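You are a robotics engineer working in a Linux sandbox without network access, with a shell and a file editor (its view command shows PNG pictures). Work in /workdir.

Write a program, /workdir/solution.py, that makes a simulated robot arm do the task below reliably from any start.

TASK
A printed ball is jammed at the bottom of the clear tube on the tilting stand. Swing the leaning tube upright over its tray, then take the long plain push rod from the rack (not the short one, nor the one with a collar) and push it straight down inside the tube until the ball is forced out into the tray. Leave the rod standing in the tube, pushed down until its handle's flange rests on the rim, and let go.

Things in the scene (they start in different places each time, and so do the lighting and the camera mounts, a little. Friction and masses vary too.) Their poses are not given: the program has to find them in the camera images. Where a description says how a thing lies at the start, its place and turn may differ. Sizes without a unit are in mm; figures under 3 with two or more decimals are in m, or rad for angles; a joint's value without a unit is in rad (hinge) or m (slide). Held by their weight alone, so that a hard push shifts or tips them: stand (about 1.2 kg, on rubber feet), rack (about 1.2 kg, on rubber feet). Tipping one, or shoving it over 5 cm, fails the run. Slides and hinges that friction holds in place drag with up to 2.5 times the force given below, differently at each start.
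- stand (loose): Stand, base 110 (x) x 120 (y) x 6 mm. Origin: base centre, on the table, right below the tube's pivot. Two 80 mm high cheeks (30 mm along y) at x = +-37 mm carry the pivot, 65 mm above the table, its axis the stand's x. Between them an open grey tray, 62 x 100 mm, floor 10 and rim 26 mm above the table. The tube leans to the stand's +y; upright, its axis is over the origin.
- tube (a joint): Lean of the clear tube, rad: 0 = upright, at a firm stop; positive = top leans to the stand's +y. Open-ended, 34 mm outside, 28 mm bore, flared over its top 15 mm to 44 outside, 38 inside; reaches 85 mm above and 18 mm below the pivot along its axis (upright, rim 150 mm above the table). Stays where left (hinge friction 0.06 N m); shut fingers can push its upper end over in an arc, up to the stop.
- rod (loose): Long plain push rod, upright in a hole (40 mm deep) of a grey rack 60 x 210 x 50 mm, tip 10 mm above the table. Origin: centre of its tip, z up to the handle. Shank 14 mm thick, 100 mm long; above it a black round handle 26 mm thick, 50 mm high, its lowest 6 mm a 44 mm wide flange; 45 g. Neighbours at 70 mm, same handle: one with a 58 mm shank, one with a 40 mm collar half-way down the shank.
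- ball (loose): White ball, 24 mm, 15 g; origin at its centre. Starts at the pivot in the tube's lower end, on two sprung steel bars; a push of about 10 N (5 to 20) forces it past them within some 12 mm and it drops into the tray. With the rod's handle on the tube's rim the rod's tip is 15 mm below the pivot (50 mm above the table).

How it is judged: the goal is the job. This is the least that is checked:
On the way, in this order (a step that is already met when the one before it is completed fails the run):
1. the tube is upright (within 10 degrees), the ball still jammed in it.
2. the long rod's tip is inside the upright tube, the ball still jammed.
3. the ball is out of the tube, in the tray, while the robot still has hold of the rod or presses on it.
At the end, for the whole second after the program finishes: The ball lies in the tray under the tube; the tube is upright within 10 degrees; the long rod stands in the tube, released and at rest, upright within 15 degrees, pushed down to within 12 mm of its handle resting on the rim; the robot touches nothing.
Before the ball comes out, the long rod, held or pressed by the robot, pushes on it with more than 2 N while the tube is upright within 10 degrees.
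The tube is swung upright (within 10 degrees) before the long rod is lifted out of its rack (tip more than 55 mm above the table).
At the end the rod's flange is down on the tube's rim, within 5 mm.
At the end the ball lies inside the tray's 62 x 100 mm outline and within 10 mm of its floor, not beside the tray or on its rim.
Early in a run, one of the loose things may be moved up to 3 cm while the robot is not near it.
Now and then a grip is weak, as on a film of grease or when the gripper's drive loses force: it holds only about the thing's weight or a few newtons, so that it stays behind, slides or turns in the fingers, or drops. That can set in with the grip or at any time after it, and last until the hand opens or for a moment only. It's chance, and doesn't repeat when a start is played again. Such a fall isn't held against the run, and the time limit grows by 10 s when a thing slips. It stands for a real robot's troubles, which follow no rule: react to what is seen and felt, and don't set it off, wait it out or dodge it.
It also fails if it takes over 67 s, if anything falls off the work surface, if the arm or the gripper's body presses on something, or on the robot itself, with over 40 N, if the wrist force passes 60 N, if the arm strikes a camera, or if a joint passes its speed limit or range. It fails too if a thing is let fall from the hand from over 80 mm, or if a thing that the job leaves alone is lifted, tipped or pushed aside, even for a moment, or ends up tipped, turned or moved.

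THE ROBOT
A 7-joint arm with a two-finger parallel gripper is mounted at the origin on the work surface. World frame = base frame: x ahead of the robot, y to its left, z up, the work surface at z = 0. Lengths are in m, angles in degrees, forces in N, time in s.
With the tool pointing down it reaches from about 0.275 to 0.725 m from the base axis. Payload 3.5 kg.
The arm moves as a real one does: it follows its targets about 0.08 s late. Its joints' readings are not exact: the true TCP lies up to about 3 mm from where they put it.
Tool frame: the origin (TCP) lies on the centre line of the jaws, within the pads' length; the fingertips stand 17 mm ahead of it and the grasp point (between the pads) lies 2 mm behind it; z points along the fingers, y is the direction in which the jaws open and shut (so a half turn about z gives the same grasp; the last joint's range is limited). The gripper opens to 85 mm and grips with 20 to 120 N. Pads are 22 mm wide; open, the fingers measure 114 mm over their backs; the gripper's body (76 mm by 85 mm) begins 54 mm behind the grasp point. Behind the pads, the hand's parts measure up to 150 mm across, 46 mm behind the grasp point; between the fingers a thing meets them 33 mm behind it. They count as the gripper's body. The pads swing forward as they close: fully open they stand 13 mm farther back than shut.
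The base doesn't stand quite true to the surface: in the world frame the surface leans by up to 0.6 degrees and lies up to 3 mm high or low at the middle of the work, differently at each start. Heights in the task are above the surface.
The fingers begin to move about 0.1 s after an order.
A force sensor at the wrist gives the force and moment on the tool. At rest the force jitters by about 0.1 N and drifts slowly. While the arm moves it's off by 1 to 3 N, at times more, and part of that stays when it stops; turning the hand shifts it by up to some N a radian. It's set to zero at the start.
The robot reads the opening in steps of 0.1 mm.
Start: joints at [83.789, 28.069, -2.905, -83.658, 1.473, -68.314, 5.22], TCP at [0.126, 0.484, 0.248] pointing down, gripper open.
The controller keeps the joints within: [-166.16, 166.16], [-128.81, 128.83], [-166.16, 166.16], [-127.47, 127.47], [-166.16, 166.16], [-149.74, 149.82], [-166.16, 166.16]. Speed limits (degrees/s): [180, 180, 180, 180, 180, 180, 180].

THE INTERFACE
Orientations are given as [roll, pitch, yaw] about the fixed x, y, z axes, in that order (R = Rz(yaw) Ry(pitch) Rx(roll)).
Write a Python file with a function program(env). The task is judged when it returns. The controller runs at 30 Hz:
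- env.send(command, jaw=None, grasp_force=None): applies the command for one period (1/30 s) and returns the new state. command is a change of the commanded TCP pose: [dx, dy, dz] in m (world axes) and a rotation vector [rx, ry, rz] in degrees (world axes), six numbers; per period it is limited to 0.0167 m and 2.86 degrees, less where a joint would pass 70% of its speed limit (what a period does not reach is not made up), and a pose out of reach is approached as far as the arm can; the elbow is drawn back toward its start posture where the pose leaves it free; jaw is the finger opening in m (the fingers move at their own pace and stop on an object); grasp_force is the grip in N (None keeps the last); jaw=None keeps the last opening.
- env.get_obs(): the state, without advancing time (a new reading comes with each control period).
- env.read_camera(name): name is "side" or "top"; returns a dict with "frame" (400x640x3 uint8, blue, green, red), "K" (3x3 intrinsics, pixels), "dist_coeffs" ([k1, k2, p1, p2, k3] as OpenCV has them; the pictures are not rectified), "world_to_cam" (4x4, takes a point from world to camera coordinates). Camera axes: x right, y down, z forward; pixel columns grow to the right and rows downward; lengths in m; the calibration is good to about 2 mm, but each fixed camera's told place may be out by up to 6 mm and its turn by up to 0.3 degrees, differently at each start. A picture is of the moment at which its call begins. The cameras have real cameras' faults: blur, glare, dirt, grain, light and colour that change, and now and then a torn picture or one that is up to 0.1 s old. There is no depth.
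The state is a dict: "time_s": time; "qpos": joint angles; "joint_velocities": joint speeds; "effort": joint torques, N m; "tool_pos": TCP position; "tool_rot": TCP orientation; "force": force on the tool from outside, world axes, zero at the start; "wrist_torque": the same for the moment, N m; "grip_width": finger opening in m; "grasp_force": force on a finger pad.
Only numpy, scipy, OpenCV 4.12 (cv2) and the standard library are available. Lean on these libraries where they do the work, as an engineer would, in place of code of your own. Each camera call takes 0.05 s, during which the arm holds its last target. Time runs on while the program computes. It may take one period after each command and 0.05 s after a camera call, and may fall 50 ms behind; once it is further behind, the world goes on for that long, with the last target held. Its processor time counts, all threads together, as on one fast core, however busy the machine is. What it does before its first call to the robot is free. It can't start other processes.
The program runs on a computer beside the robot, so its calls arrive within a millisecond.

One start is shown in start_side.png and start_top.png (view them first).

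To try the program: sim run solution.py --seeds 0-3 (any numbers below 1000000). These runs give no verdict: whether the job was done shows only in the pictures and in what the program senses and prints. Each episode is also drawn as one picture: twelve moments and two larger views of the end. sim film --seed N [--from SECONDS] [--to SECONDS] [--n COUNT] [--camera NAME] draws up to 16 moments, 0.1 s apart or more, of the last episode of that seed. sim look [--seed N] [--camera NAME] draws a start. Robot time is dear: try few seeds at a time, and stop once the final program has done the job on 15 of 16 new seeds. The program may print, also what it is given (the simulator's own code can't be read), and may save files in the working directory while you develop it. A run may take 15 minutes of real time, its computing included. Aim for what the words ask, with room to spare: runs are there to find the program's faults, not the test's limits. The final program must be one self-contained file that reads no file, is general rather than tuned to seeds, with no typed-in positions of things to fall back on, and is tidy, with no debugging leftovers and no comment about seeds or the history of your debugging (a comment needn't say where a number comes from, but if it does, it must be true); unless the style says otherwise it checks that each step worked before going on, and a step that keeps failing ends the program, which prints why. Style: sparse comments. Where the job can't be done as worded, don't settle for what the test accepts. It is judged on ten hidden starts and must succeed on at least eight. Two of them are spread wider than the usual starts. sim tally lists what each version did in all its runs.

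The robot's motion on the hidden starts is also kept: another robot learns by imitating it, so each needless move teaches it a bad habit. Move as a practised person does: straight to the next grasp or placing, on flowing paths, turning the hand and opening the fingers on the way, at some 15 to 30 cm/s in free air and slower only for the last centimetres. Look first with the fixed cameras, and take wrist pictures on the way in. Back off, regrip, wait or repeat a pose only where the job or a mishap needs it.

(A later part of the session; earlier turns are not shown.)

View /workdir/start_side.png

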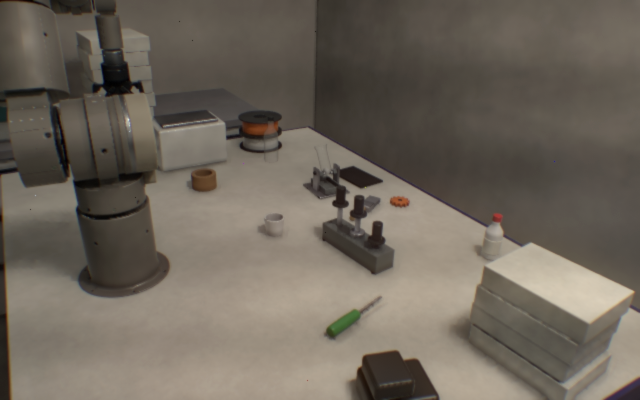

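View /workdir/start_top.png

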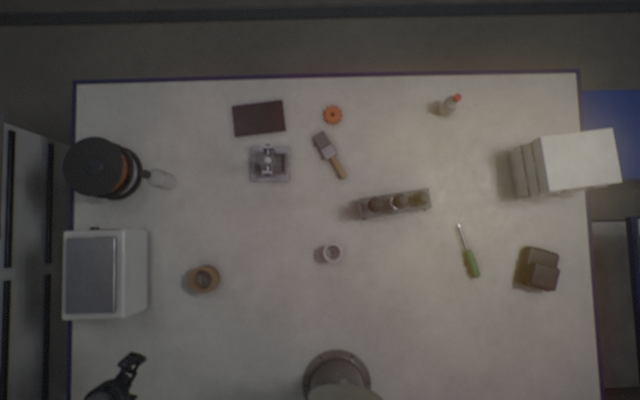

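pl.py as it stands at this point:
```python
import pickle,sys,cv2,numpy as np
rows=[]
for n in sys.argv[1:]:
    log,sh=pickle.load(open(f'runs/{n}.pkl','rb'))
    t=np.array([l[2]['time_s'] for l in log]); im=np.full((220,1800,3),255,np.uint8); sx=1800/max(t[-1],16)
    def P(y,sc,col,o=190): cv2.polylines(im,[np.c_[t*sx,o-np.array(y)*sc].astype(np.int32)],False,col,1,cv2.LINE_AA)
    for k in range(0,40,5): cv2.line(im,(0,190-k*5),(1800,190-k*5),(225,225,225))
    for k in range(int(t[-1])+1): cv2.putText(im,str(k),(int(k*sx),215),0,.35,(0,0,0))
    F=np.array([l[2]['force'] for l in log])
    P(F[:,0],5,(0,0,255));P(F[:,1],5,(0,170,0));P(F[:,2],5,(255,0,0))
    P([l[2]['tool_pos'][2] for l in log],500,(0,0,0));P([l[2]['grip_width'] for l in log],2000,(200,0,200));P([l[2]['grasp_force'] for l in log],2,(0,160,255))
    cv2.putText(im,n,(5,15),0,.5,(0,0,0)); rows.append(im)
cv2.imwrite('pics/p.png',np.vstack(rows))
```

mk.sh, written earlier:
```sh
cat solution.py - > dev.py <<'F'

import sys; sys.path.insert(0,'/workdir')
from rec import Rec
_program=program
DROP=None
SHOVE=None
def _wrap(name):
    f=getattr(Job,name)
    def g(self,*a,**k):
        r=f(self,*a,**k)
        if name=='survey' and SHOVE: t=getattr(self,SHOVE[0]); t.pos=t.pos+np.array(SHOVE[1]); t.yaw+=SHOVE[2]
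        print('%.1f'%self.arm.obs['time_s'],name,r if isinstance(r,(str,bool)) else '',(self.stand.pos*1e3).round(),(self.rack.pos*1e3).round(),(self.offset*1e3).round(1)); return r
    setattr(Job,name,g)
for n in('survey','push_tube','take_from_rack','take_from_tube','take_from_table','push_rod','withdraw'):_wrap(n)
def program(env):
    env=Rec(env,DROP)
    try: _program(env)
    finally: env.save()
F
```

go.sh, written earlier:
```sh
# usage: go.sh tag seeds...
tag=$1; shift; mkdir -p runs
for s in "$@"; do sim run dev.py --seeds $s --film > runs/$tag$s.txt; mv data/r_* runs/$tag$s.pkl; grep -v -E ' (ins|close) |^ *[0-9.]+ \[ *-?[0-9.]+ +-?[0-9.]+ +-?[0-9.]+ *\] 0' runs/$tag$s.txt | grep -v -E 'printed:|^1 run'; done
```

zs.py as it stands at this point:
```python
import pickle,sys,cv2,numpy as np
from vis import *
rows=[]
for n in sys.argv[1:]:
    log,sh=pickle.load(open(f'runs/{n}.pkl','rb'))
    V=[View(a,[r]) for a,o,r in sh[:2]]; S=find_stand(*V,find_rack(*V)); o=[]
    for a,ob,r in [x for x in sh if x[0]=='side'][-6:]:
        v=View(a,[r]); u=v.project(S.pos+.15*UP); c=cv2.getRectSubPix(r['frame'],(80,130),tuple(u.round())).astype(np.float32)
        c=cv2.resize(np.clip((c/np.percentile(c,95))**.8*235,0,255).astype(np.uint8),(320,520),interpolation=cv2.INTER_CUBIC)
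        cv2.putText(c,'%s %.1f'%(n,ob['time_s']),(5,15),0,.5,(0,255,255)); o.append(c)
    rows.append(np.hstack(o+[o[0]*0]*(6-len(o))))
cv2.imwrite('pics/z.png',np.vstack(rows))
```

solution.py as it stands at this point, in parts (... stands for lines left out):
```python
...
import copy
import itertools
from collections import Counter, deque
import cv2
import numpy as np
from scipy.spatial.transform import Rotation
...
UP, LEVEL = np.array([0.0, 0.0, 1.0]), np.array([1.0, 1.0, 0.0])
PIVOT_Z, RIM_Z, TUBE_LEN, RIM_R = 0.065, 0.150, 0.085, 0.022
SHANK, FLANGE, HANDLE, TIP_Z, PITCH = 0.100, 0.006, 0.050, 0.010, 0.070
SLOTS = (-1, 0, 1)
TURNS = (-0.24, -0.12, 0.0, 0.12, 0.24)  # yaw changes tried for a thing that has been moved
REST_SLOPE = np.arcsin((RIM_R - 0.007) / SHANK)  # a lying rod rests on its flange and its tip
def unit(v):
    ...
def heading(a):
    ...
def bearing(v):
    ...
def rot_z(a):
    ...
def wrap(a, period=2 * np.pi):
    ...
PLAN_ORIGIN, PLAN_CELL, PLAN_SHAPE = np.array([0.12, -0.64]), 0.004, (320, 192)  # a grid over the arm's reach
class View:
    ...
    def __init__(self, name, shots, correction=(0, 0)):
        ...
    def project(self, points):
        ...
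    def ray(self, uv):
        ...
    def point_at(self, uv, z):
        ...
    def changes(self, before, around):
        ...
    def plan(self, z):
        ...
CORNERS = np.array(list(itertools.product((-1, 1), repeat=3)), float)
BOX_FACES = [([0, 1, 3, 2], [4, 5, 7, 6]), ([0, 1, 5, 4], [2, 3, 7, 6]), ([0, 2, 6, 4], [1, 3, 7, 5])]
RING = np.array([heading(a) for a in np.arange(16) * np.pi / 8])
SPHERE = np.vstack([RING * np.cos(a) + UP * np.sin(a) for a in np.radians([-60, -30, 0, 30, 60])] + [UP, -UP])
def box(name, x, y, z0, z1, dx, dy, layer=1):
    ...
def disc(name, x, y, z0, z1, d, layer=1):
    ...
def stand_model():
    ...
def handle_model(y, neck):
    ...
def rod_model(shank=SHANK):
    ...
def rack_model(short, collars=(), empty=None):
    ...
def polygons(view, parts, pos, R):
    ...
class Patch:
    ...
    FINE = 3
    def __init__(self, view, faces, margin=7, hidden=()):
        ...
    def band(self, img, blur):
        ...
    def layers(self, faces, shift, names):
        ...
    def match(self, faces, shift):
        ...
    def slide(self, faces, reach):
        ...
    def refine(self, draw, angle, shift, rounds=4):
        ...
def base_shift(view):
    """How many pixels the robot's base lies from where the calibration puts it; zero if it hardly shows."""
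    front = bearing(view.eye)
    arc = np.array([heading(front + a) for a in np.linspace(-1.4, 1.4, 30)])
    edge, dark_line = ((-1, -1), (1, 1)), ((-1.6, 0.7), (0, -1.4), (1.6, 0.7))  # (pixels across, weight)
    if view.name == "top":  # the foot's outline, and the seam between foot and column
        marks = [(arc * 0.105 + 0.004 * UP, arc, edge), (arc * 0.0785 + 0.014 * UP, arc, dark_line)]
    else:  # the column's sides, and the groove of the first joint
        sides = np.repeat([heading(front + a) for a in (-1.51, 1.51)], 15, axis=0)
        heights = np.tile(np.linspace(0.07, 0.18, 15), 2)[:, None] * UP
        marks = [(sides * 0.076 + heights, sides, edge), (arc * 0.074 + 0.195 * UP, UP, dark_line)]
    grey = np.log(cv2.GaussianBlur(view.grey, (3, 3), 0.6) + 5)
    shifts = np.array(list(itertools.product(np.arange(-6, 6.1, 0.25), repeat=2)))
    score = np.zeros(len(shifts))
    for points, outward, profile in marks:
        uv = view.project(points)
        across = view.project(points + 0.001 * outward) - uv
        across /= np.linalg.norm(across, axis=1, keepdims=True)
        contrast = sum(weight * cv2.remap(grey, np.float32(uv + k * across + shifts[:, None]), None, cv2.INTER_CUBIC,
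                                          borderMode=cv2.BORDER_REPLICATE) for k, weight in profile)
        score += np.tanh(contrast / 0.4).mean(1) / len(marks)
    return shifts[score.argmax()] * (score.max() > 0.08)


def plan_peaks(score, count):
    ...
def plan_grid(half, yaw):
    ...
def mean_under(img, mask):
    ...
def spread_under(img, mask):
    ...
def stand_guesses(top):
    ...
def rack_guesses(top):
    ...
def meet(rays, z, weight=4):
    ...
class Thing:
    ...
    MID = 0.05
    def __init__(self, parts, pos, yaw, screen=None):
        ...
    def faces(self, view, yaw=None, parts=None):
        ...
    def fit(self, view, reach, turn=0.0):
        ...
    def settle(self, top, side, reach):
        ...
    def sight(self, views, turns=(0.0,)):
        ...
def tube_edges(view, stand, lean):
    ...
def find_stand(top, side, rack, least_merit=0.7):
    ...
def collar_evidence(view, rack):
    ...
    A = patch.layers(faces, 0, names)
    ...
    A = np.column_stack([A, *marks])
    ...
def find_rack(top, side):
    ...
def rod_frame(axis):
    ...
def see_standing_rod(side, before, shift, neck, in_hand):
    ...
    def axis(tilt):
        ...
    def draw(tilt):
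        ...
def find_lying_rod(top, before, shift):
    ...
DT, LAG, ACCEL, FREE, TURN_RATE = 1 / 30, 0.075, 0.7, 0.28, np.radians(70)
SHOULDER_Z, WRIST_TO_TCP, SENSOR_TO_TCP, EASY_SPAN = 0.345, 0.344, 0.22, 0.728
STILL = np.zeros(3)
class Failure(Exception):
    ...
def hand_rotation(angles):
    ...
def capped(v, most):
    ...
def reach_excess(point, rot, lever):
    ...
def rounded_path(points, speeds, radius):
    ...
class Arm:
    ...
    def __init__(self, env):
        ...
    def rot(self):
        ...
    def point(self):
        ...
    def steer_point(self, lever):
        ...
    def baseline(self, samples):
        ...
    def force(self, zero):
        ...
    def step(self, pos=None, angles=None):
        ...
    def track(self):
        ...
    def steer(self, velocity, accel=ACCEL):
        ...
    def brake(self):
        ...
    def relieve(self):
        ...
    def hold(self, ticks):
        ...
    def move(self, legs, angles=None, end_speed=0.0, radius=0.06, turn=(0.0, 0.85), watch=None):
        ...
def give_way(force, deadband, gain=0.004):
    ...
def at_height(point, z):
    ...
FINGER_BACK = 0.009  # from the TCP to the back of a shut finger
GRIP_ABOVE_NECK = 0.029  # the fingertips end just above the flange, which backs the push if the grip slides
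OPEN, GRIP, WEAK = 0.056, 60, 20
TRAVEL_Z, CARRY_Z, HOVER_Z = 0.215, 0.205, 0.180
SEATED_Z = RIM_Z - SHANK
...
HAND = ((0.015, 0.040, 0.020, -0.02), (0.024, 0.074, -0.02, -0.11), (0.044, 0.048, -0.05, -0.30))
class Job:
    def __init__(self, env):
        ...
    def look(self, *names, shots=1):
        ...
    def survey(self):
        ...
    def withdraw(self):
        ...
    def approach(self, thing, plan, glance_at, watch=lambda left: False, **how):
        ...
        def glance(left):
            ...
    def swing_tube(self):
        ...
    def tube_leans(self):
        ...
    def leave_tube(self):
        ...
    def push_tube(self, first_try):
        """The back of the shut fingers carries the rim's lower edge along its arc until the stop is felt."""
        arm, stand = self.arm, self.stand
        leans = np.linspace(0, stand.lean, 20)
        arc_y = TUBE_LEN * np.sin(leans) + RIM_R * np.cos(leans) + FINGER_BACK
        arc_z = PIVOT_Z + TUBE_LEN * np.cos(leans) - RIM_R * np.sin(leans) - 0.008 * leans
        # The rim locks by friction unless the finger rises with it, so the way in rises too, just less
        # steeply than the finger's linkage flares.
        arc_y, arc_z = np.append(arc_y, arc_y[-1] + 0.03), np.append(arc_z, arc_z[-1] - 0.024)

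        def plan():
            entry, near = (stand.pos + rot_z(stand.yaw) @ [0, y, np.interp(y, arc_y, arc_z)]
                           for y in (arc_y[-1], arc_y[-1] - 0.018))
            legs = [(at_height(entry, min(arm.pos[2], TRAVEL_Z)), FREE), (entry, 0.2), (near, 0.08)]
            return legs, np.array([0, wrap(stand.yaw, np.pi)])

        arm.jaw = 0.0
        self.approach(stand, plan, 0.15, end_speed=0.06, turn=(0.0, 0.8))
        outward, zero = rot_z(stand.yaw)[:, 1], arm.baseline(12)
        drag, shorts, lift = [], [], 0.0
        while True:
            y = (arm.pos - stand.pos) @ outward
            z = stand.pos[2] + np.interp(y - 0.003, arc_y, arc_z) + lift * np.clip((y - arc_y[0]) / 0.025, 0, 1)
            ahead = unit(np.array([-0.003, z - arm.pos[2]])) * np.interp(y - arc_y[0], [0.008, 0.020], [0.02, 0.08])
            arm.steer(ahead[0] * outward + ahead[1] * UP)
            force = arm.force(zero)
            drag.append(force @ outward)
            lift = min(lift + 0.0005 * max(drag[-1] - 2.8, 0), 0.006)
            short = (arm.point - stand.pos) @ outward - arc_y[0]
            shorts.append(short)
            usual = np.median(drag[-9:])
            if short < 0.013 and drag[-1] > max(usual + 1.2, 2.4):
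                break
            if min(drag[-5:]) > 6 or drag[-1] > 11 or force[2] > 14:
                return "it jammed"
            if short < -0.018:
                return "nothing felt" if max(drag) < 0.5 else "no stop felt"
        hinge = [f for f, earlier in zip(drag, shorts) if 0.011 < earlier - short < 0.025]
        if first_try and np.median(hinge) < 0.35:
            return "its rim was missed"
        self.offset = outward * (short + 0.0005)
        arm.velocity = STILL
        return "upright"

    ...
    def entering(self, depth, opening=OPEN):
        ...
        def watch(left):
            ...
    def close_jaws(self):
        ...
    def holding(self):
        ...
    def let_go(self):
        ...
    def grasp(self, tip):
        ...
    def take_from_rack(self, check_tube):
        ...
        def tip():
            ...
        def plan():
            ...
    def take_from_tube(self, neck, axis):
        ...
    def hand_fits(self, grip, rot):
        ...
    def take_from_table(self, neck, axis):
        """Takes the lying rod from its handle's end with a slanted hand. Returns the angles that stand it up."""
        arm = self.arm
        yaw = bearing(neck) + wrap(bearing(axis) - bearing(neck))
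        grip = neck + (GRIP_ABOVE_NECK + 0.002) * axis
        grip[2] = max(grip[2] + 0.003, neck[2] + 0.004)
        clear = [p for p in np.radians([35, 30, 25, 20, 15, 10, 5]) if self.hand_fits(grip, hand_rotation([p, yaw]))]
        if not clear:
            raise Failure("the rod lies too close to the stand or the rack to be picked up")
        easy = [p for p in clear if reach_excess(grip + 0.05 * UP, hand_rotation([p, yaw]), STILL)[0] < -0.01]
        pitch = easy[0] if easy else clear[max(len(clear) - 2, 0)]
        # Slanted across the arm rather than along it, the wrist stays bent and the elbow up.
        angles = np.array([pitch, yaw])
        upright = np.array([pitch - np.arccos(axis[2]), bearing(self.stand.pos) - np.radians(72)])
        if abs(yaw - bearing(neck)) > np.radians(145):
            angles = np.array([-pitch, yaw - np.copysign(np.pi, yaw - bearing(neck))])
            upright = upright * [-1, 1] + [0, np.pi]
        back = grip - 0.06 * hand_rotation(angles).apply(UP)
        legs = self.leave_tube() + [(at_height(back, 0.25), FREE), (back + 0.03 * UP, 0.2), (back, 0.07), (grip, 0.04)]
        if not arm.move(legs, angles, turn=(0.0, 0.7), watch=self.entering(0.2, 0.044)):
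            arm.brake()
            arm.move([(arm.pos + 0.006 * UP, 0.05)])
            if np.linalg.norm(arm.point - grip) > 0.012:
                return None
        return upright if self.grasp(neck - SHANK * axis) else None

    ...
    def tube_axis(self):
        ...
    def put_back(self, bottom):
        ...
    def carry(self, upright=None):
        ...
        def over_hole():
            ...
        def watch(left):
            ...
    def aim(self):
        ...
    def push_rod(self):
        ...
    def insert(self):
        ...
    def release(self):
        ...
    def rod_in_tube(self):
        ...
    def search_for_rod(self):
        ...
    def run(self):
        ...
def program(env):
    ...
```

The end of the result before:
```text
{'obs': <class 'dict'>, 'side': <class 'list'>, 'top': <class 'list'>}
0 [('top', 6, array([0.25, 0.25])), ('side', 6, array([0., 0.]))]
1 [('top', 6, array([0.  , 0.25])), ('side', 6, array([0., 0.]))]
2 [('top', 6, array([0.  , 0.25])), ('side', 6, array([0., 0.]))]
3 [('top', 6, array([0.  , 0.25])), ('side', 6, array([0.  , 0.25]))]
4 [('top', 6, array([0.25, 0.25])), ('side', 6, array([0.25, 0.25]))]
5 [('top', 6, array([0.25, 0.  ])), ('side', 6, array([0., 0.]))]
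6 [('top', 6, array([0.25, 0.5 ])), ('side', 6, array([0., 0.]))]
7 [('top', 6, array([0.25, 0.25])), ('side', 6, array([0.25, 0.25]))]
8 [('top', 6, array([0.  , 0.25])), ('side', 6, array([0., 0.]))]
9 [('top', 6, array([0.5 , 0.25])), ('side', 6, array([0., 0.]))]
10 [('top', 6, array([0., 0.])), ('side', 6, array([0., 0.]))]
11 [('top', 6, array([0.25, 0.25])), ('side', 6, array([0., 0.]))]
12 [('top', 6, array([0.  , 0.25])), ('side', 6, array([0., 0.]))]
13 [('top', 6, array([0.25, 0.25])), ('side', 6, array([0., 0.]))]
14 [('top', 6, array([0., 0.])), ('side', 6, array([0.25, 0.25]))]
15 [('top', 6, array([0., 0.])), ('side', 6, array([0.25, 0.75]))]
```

```bash
cd /workdir && sh mk.sh; sh go.sh i 103; python3 pl.py i103; sed -i 's/    V=\[View(a,\[r\]) for a,o,r in sh\[:2\]\]/    V=[View(a,[r]) for a,o,r in sh[:2]]/' zs.py; python3 zs.py i103; cat > ends.py <<'E'
import sys,cv2,glob,os,numpy as np
o=[]
for s in sys.argv[1:]:
    f=max(glob.glob(f'pics/film_*_{s}.png'),key=os.path.getmtime); im=cv2.imread(f)[675:]
    c=im[130:330,790:1020].astype(np.float32); c=cv2.resize(np.clip((c/np.percentile(c,95))**.9*235,0,255).astype(np.uint8),None,fx=3.4,fy=3.4,interpolation=cv2.INTER_CUBIC)
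    cv2.putText(c,s,(5,25),0,.9,(0,0,255),2); o.append(c)
o+=[o[0]*0]*(len(o)%2)
cv2.imwrite('pics/e.png',np.vstack([np.hstack(o[i:i+2]) for i in range(0,len(o),2)]))
E
python3 ends.py 100 101 102 103
```

View /workdir/pics/e.png

View /workdir/pics/z.png

```text
seed 103: ran (14.65 s, 0.22 s of it while the program computed)
  peaks (forces smoothed over 0.04 s; joint_speed as a share of its limit): {'wrist_N': 8.59, 'joint_speed': 0.23}
    0.0 survey  [565. 100.  -1.] [ 520. -183.   -1.] [0. 0. 0.]
    4.5 push_tube upright [565. 100.  -1.] [ 520. -183.   -1.] [-0.3  3.7  0. ]
    7.5 take_from_rack True [565. 100.  -1.] [ 520. -183.   -1.] [-1.5  3.3  0. ]
    12.4 push_rod seated [565. 100.  -1.] [ 520. -183.   -1.] [-1.5  3.3  0. ]
    Done: the rod is pushed home, with its flange on the rim
seed 103 drawn, picture: /workdir/pics/film_70_103.png
```

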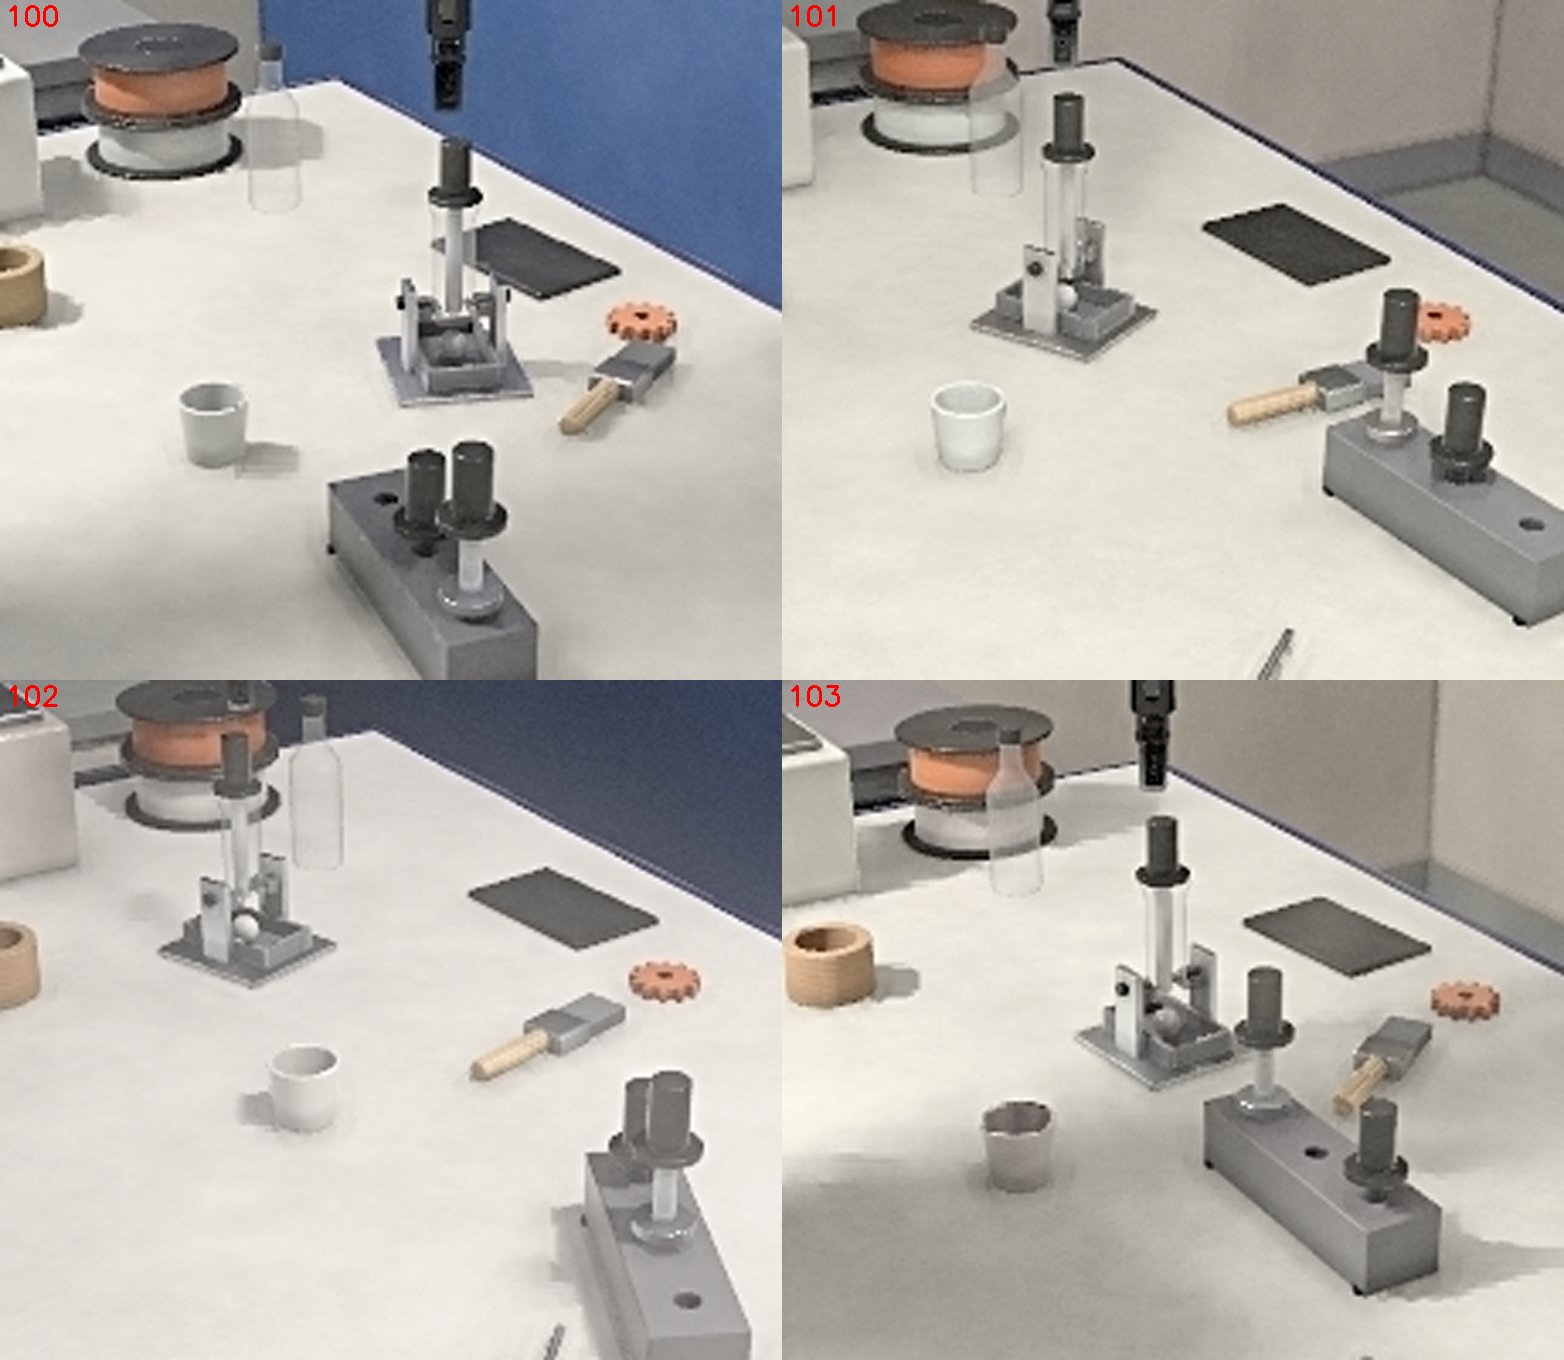

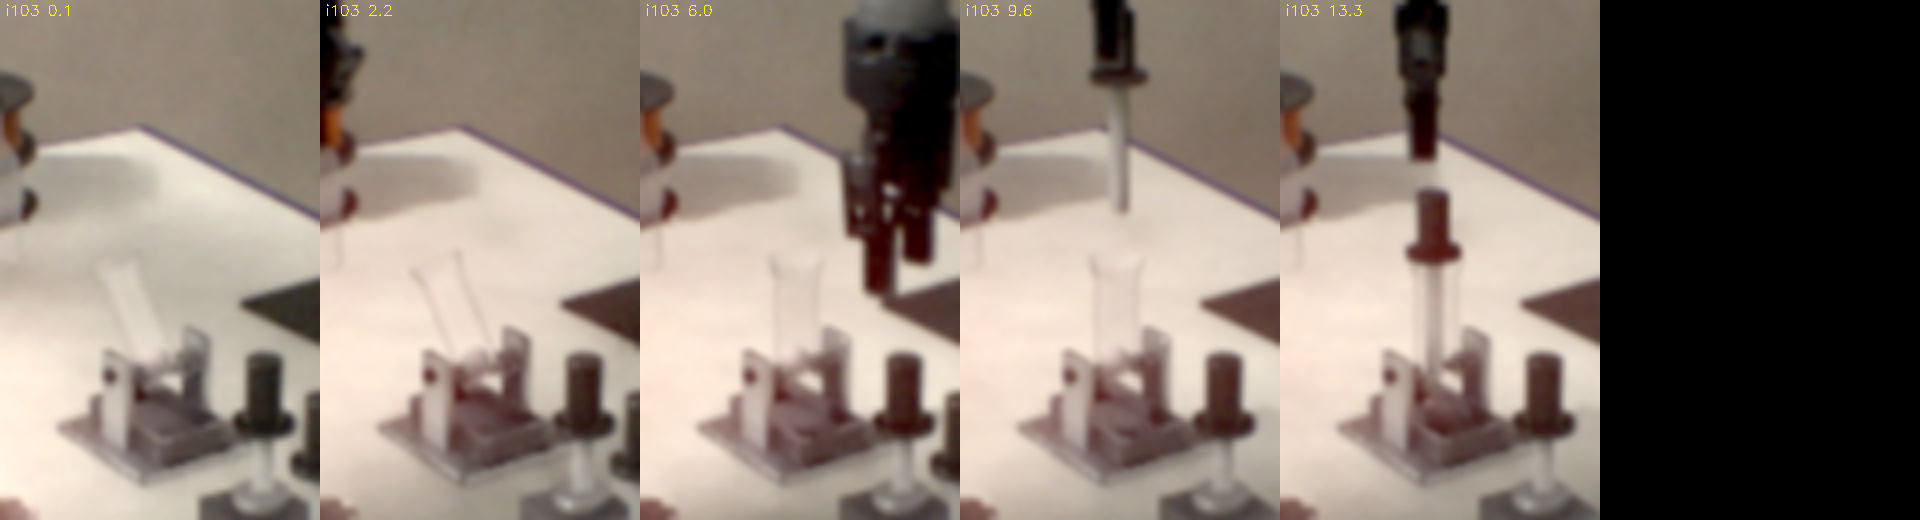

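```bash
cd /workdir && sh mk.sh; sed -i 's/(score.max() > 0.08)/0/; s/if first_try and np.median(hinge) < 0.35/if False/' dev.py; sh go.sh j 103
sh mk.sh; sed -i "s/^DROP=None/DROP=lambda o: o['tool_pos'][2]>.29 and o['tool_pos'][1]>-.06/; s/np.radians(\[35, 30, 25, 20, 15, 10, 5\])/np.radians([10, 5])/" dev.py; sh go.sh j 4; sh mk.sh
python3 - <<'E'
import pickle,numpy as np
np.set_printoptions(suppress=True)
log=pickle.load(open('/workdir/runs/j4.pkl','rb'))[0]
for l in log[::15]:
    o=l[2]
    if o['time_s']>19: print('%.1f'%o['time_s'],o['qpos'].round(),(o['tool_pos']*1e3).round(),o['tool_rot'].round(),o['force'].round(1))
E
```

```text
seed 103: ran (22.02 s, 0.25 s of it while the program computed)
  peaks (forces smoothed over 0.04 s; joint_speed as a share of its limit): {'wrist_N': 11.97, 'joint_speed': 0.23}
    0.0 survey  [563. 114.  -0.] [ 519. -171.   -0.] [0. 0. 0.]
    4.7 push_tube upright [563. 114.  -0.] [ 519. -171.   -0.] [-0.   0.2  0. ]
    The tube is seen to lean; swinging it again
    12.0 push_tube upright [563. 114.  -0.] [ 519. -171.   -0.] [ 0.7 -9.6 -0. ]
    14.9 take_from_rack True [563. 114.  -0.] [ 519. -171.   -0.] [ 0.4 -9.7  0. ]
    14.9 take_from_rack True [563. 114.  -0.] [ 519. -171.   -0.] [ 0.4 -9.7  0. ]
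    19.8 push_rod seated [563. 114.  -0.] [ 519. -171.   -0.] [ 0.4 -9.7  0. ]
    Done: the rod is pushed home, with its flange on the rim
seed 103 drawn, picture: /workdir/pics/film_71_103.png
seed 4: ran (27.86 s, 0.62 s of it while the program computed)
  peaks (forces smoothed over 0.04 s; joint_speed as a share of its limit): {'wrist_N': 7.52, 'joint_speed': 0.63}
    0.0 survey  [549. 176.   1.] [ 653. -188.    1.] [0. 0. 0.]
    4.3 push_tube upright [549. 176.   1.] [ 653. -188.    1.] [1.  3.7 0. ]
    7.7 take_from_rack True [549. 176.   1.] [ 653. -188.    1.] [-0.2  3.4  0. ]
    FORCED DROP 9.35 [ 0.601 -0.058  0.334]
    13.6 withdraw  [549. 176.   1.] [ 653. -188.    1.] [-0.2  3.4  0. ]
    The rod is not in the tube; looking for it
    20.1 take_from_table  [549. 176.   1.] [ 653. -188.    1.] [-0.2  3.4  0. ]
    25.6 push_rod seated [549. 176.   1.] [ 653. -188.    1.] [-0.2  3.4  0. ]
    Done: the rod is pushed home, with its flange on the rim
seed 4 drawn, picture: /workdir/pics/film_72_4.png
19.1 [  6.  68.  15. -38. -18. -77. -11.] [723.  54.  61.] [177.   1.  28.] [ 0.2  0.9 -0.1]
19.6 [  6.  69.  16. -38. -19. -76. -11.] [720.  52.  39.] [177.   2.  28.] [0.4 0.9 0.3]
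20.1 [  5.  70.  16. -38. -19. -75. -11.] [718.  51.  30.] [177.   3.  28.] [0.5 0.8 0.1]
20.6 [  5.  66.  16. -38. -19. -79. -11.] [719.  51.  80.] [177.   2.  28.] [ 0.5  0.1 -1.2]
21.1 [  4.  56.  17. -36. -16. -86.  -9.] [720.  52. 212.] [178.  -3.  23.] [-0.   1.7 -0.3]
21.6 [ 10.  39.  -1. -64.  -4. -58.  13.] [701.  35. 279.] [180. -20.  -2.] [-1.3  1.5  0.6]
22.1 [ 51.  45. -43. -90. -10. -24.  61.] [640.  52. 317.] [-179.  -44.  -27.] [0.5 2.6 0.2]
22.6 [ 73.  79. -64. -81.  -7. -46. 101.] [571. 127. 328.] [179. -68. -50.] [ 2.   0.8 -2.1]
23.1 [ 77.  87. -61. -75. -14. -58. 115.] [548. 176. 301.] [-180.  -78.  -55.] [-1.5  1.9 -3.4]
23.6 [ 77.  88. -56. -76. -20. -60. 122.] [546. 183. 276.] [179. -81. -53.] [ 0.6  1.2 -1.8]
24.1 [ 77.  89. -51. -76. -24. -60. 128.] [545. 183. 235.] [178. -81. -53.] [ 2.   1.7 -1.2]
24.6 [ 76.  89. -47. -76. -28. -62. 132.] [545. 182. 210.] [178. -82. -53.] [0.9 2.2 6.3]
25.1 [ 75.  88. -43. -77. -32. -62. 136.] [545. 183. 194.] [178. -81. -53.] [ 1.4  0.6 -1. ]
25.6 [ 74.  87. -41. -77. -35. -64. 138.] [545. 183. 185.] [178. -81. -53.] [1.3 2.  4.9]
26.1 [ 75.  84. -38. -77. -36. -68. 138.] [532. 200. 198.] [177. -81. -51.] [ 0.3  1.2 -0.6]
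```

View /workdir/pics/film_72_4.png

```bash
cd /workdir && sim run solution.py --seeds 104-107 | grep -v drawn; python3 ends.py 104 105 106 107
```

View /workdir/pics/e.png

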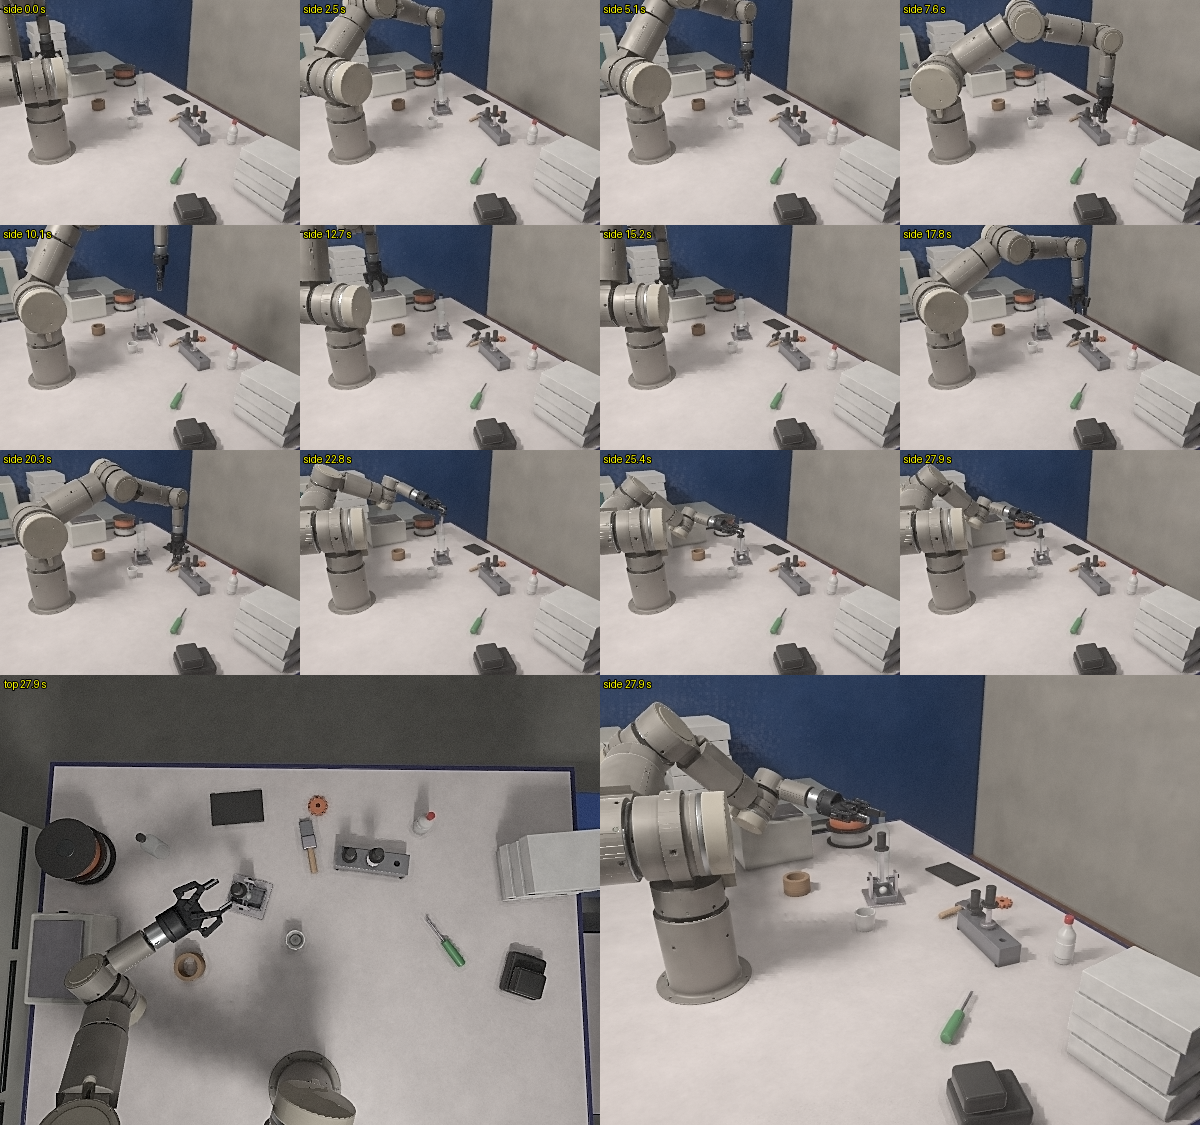

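```text
seed 104: ran (15.79 s, 0.26 s of it while the program computed)
  peaks (forces smoothed over 0.04 s; joint_speed as a share of its limit): {'wrist_N': 8.46, 'joint_speed': 0.36}
  printed:
    Done: the rod is pushed home, with its flange on the rim
seed 105: ran (15.68 s, 0.28 s of it while the program computed)
  peaks (forces smoothed over 0.04 s; joint_speed as a share of its limit): {'wrist_N': 9.33, 'joint_speed': 0.33}
  printed:
    Done: the rod is pushed home, with its flange on the rim
seed 106: ran (15.7 s, 0.23 s of it while the program computed)
  peaks (forces smoothed over 0.04 s; joint_speed as a share of its limit): {'wrist_N': 8.69, 'joint_speed': 0.3}
  printed:
    Done: the rod is pushed home, with its flange on the rim
seed 107: ran (15.08 s, 0.25 s of it while the program computed)
  peaks (forces smoothed over 0.04 s; joint_speed as a share of its limit): {'wrist_N': 13.56, 'joint_speed': 0.25}
  printed:
    Done: the rod is pushed home, with its flange on the rim
4 run
```

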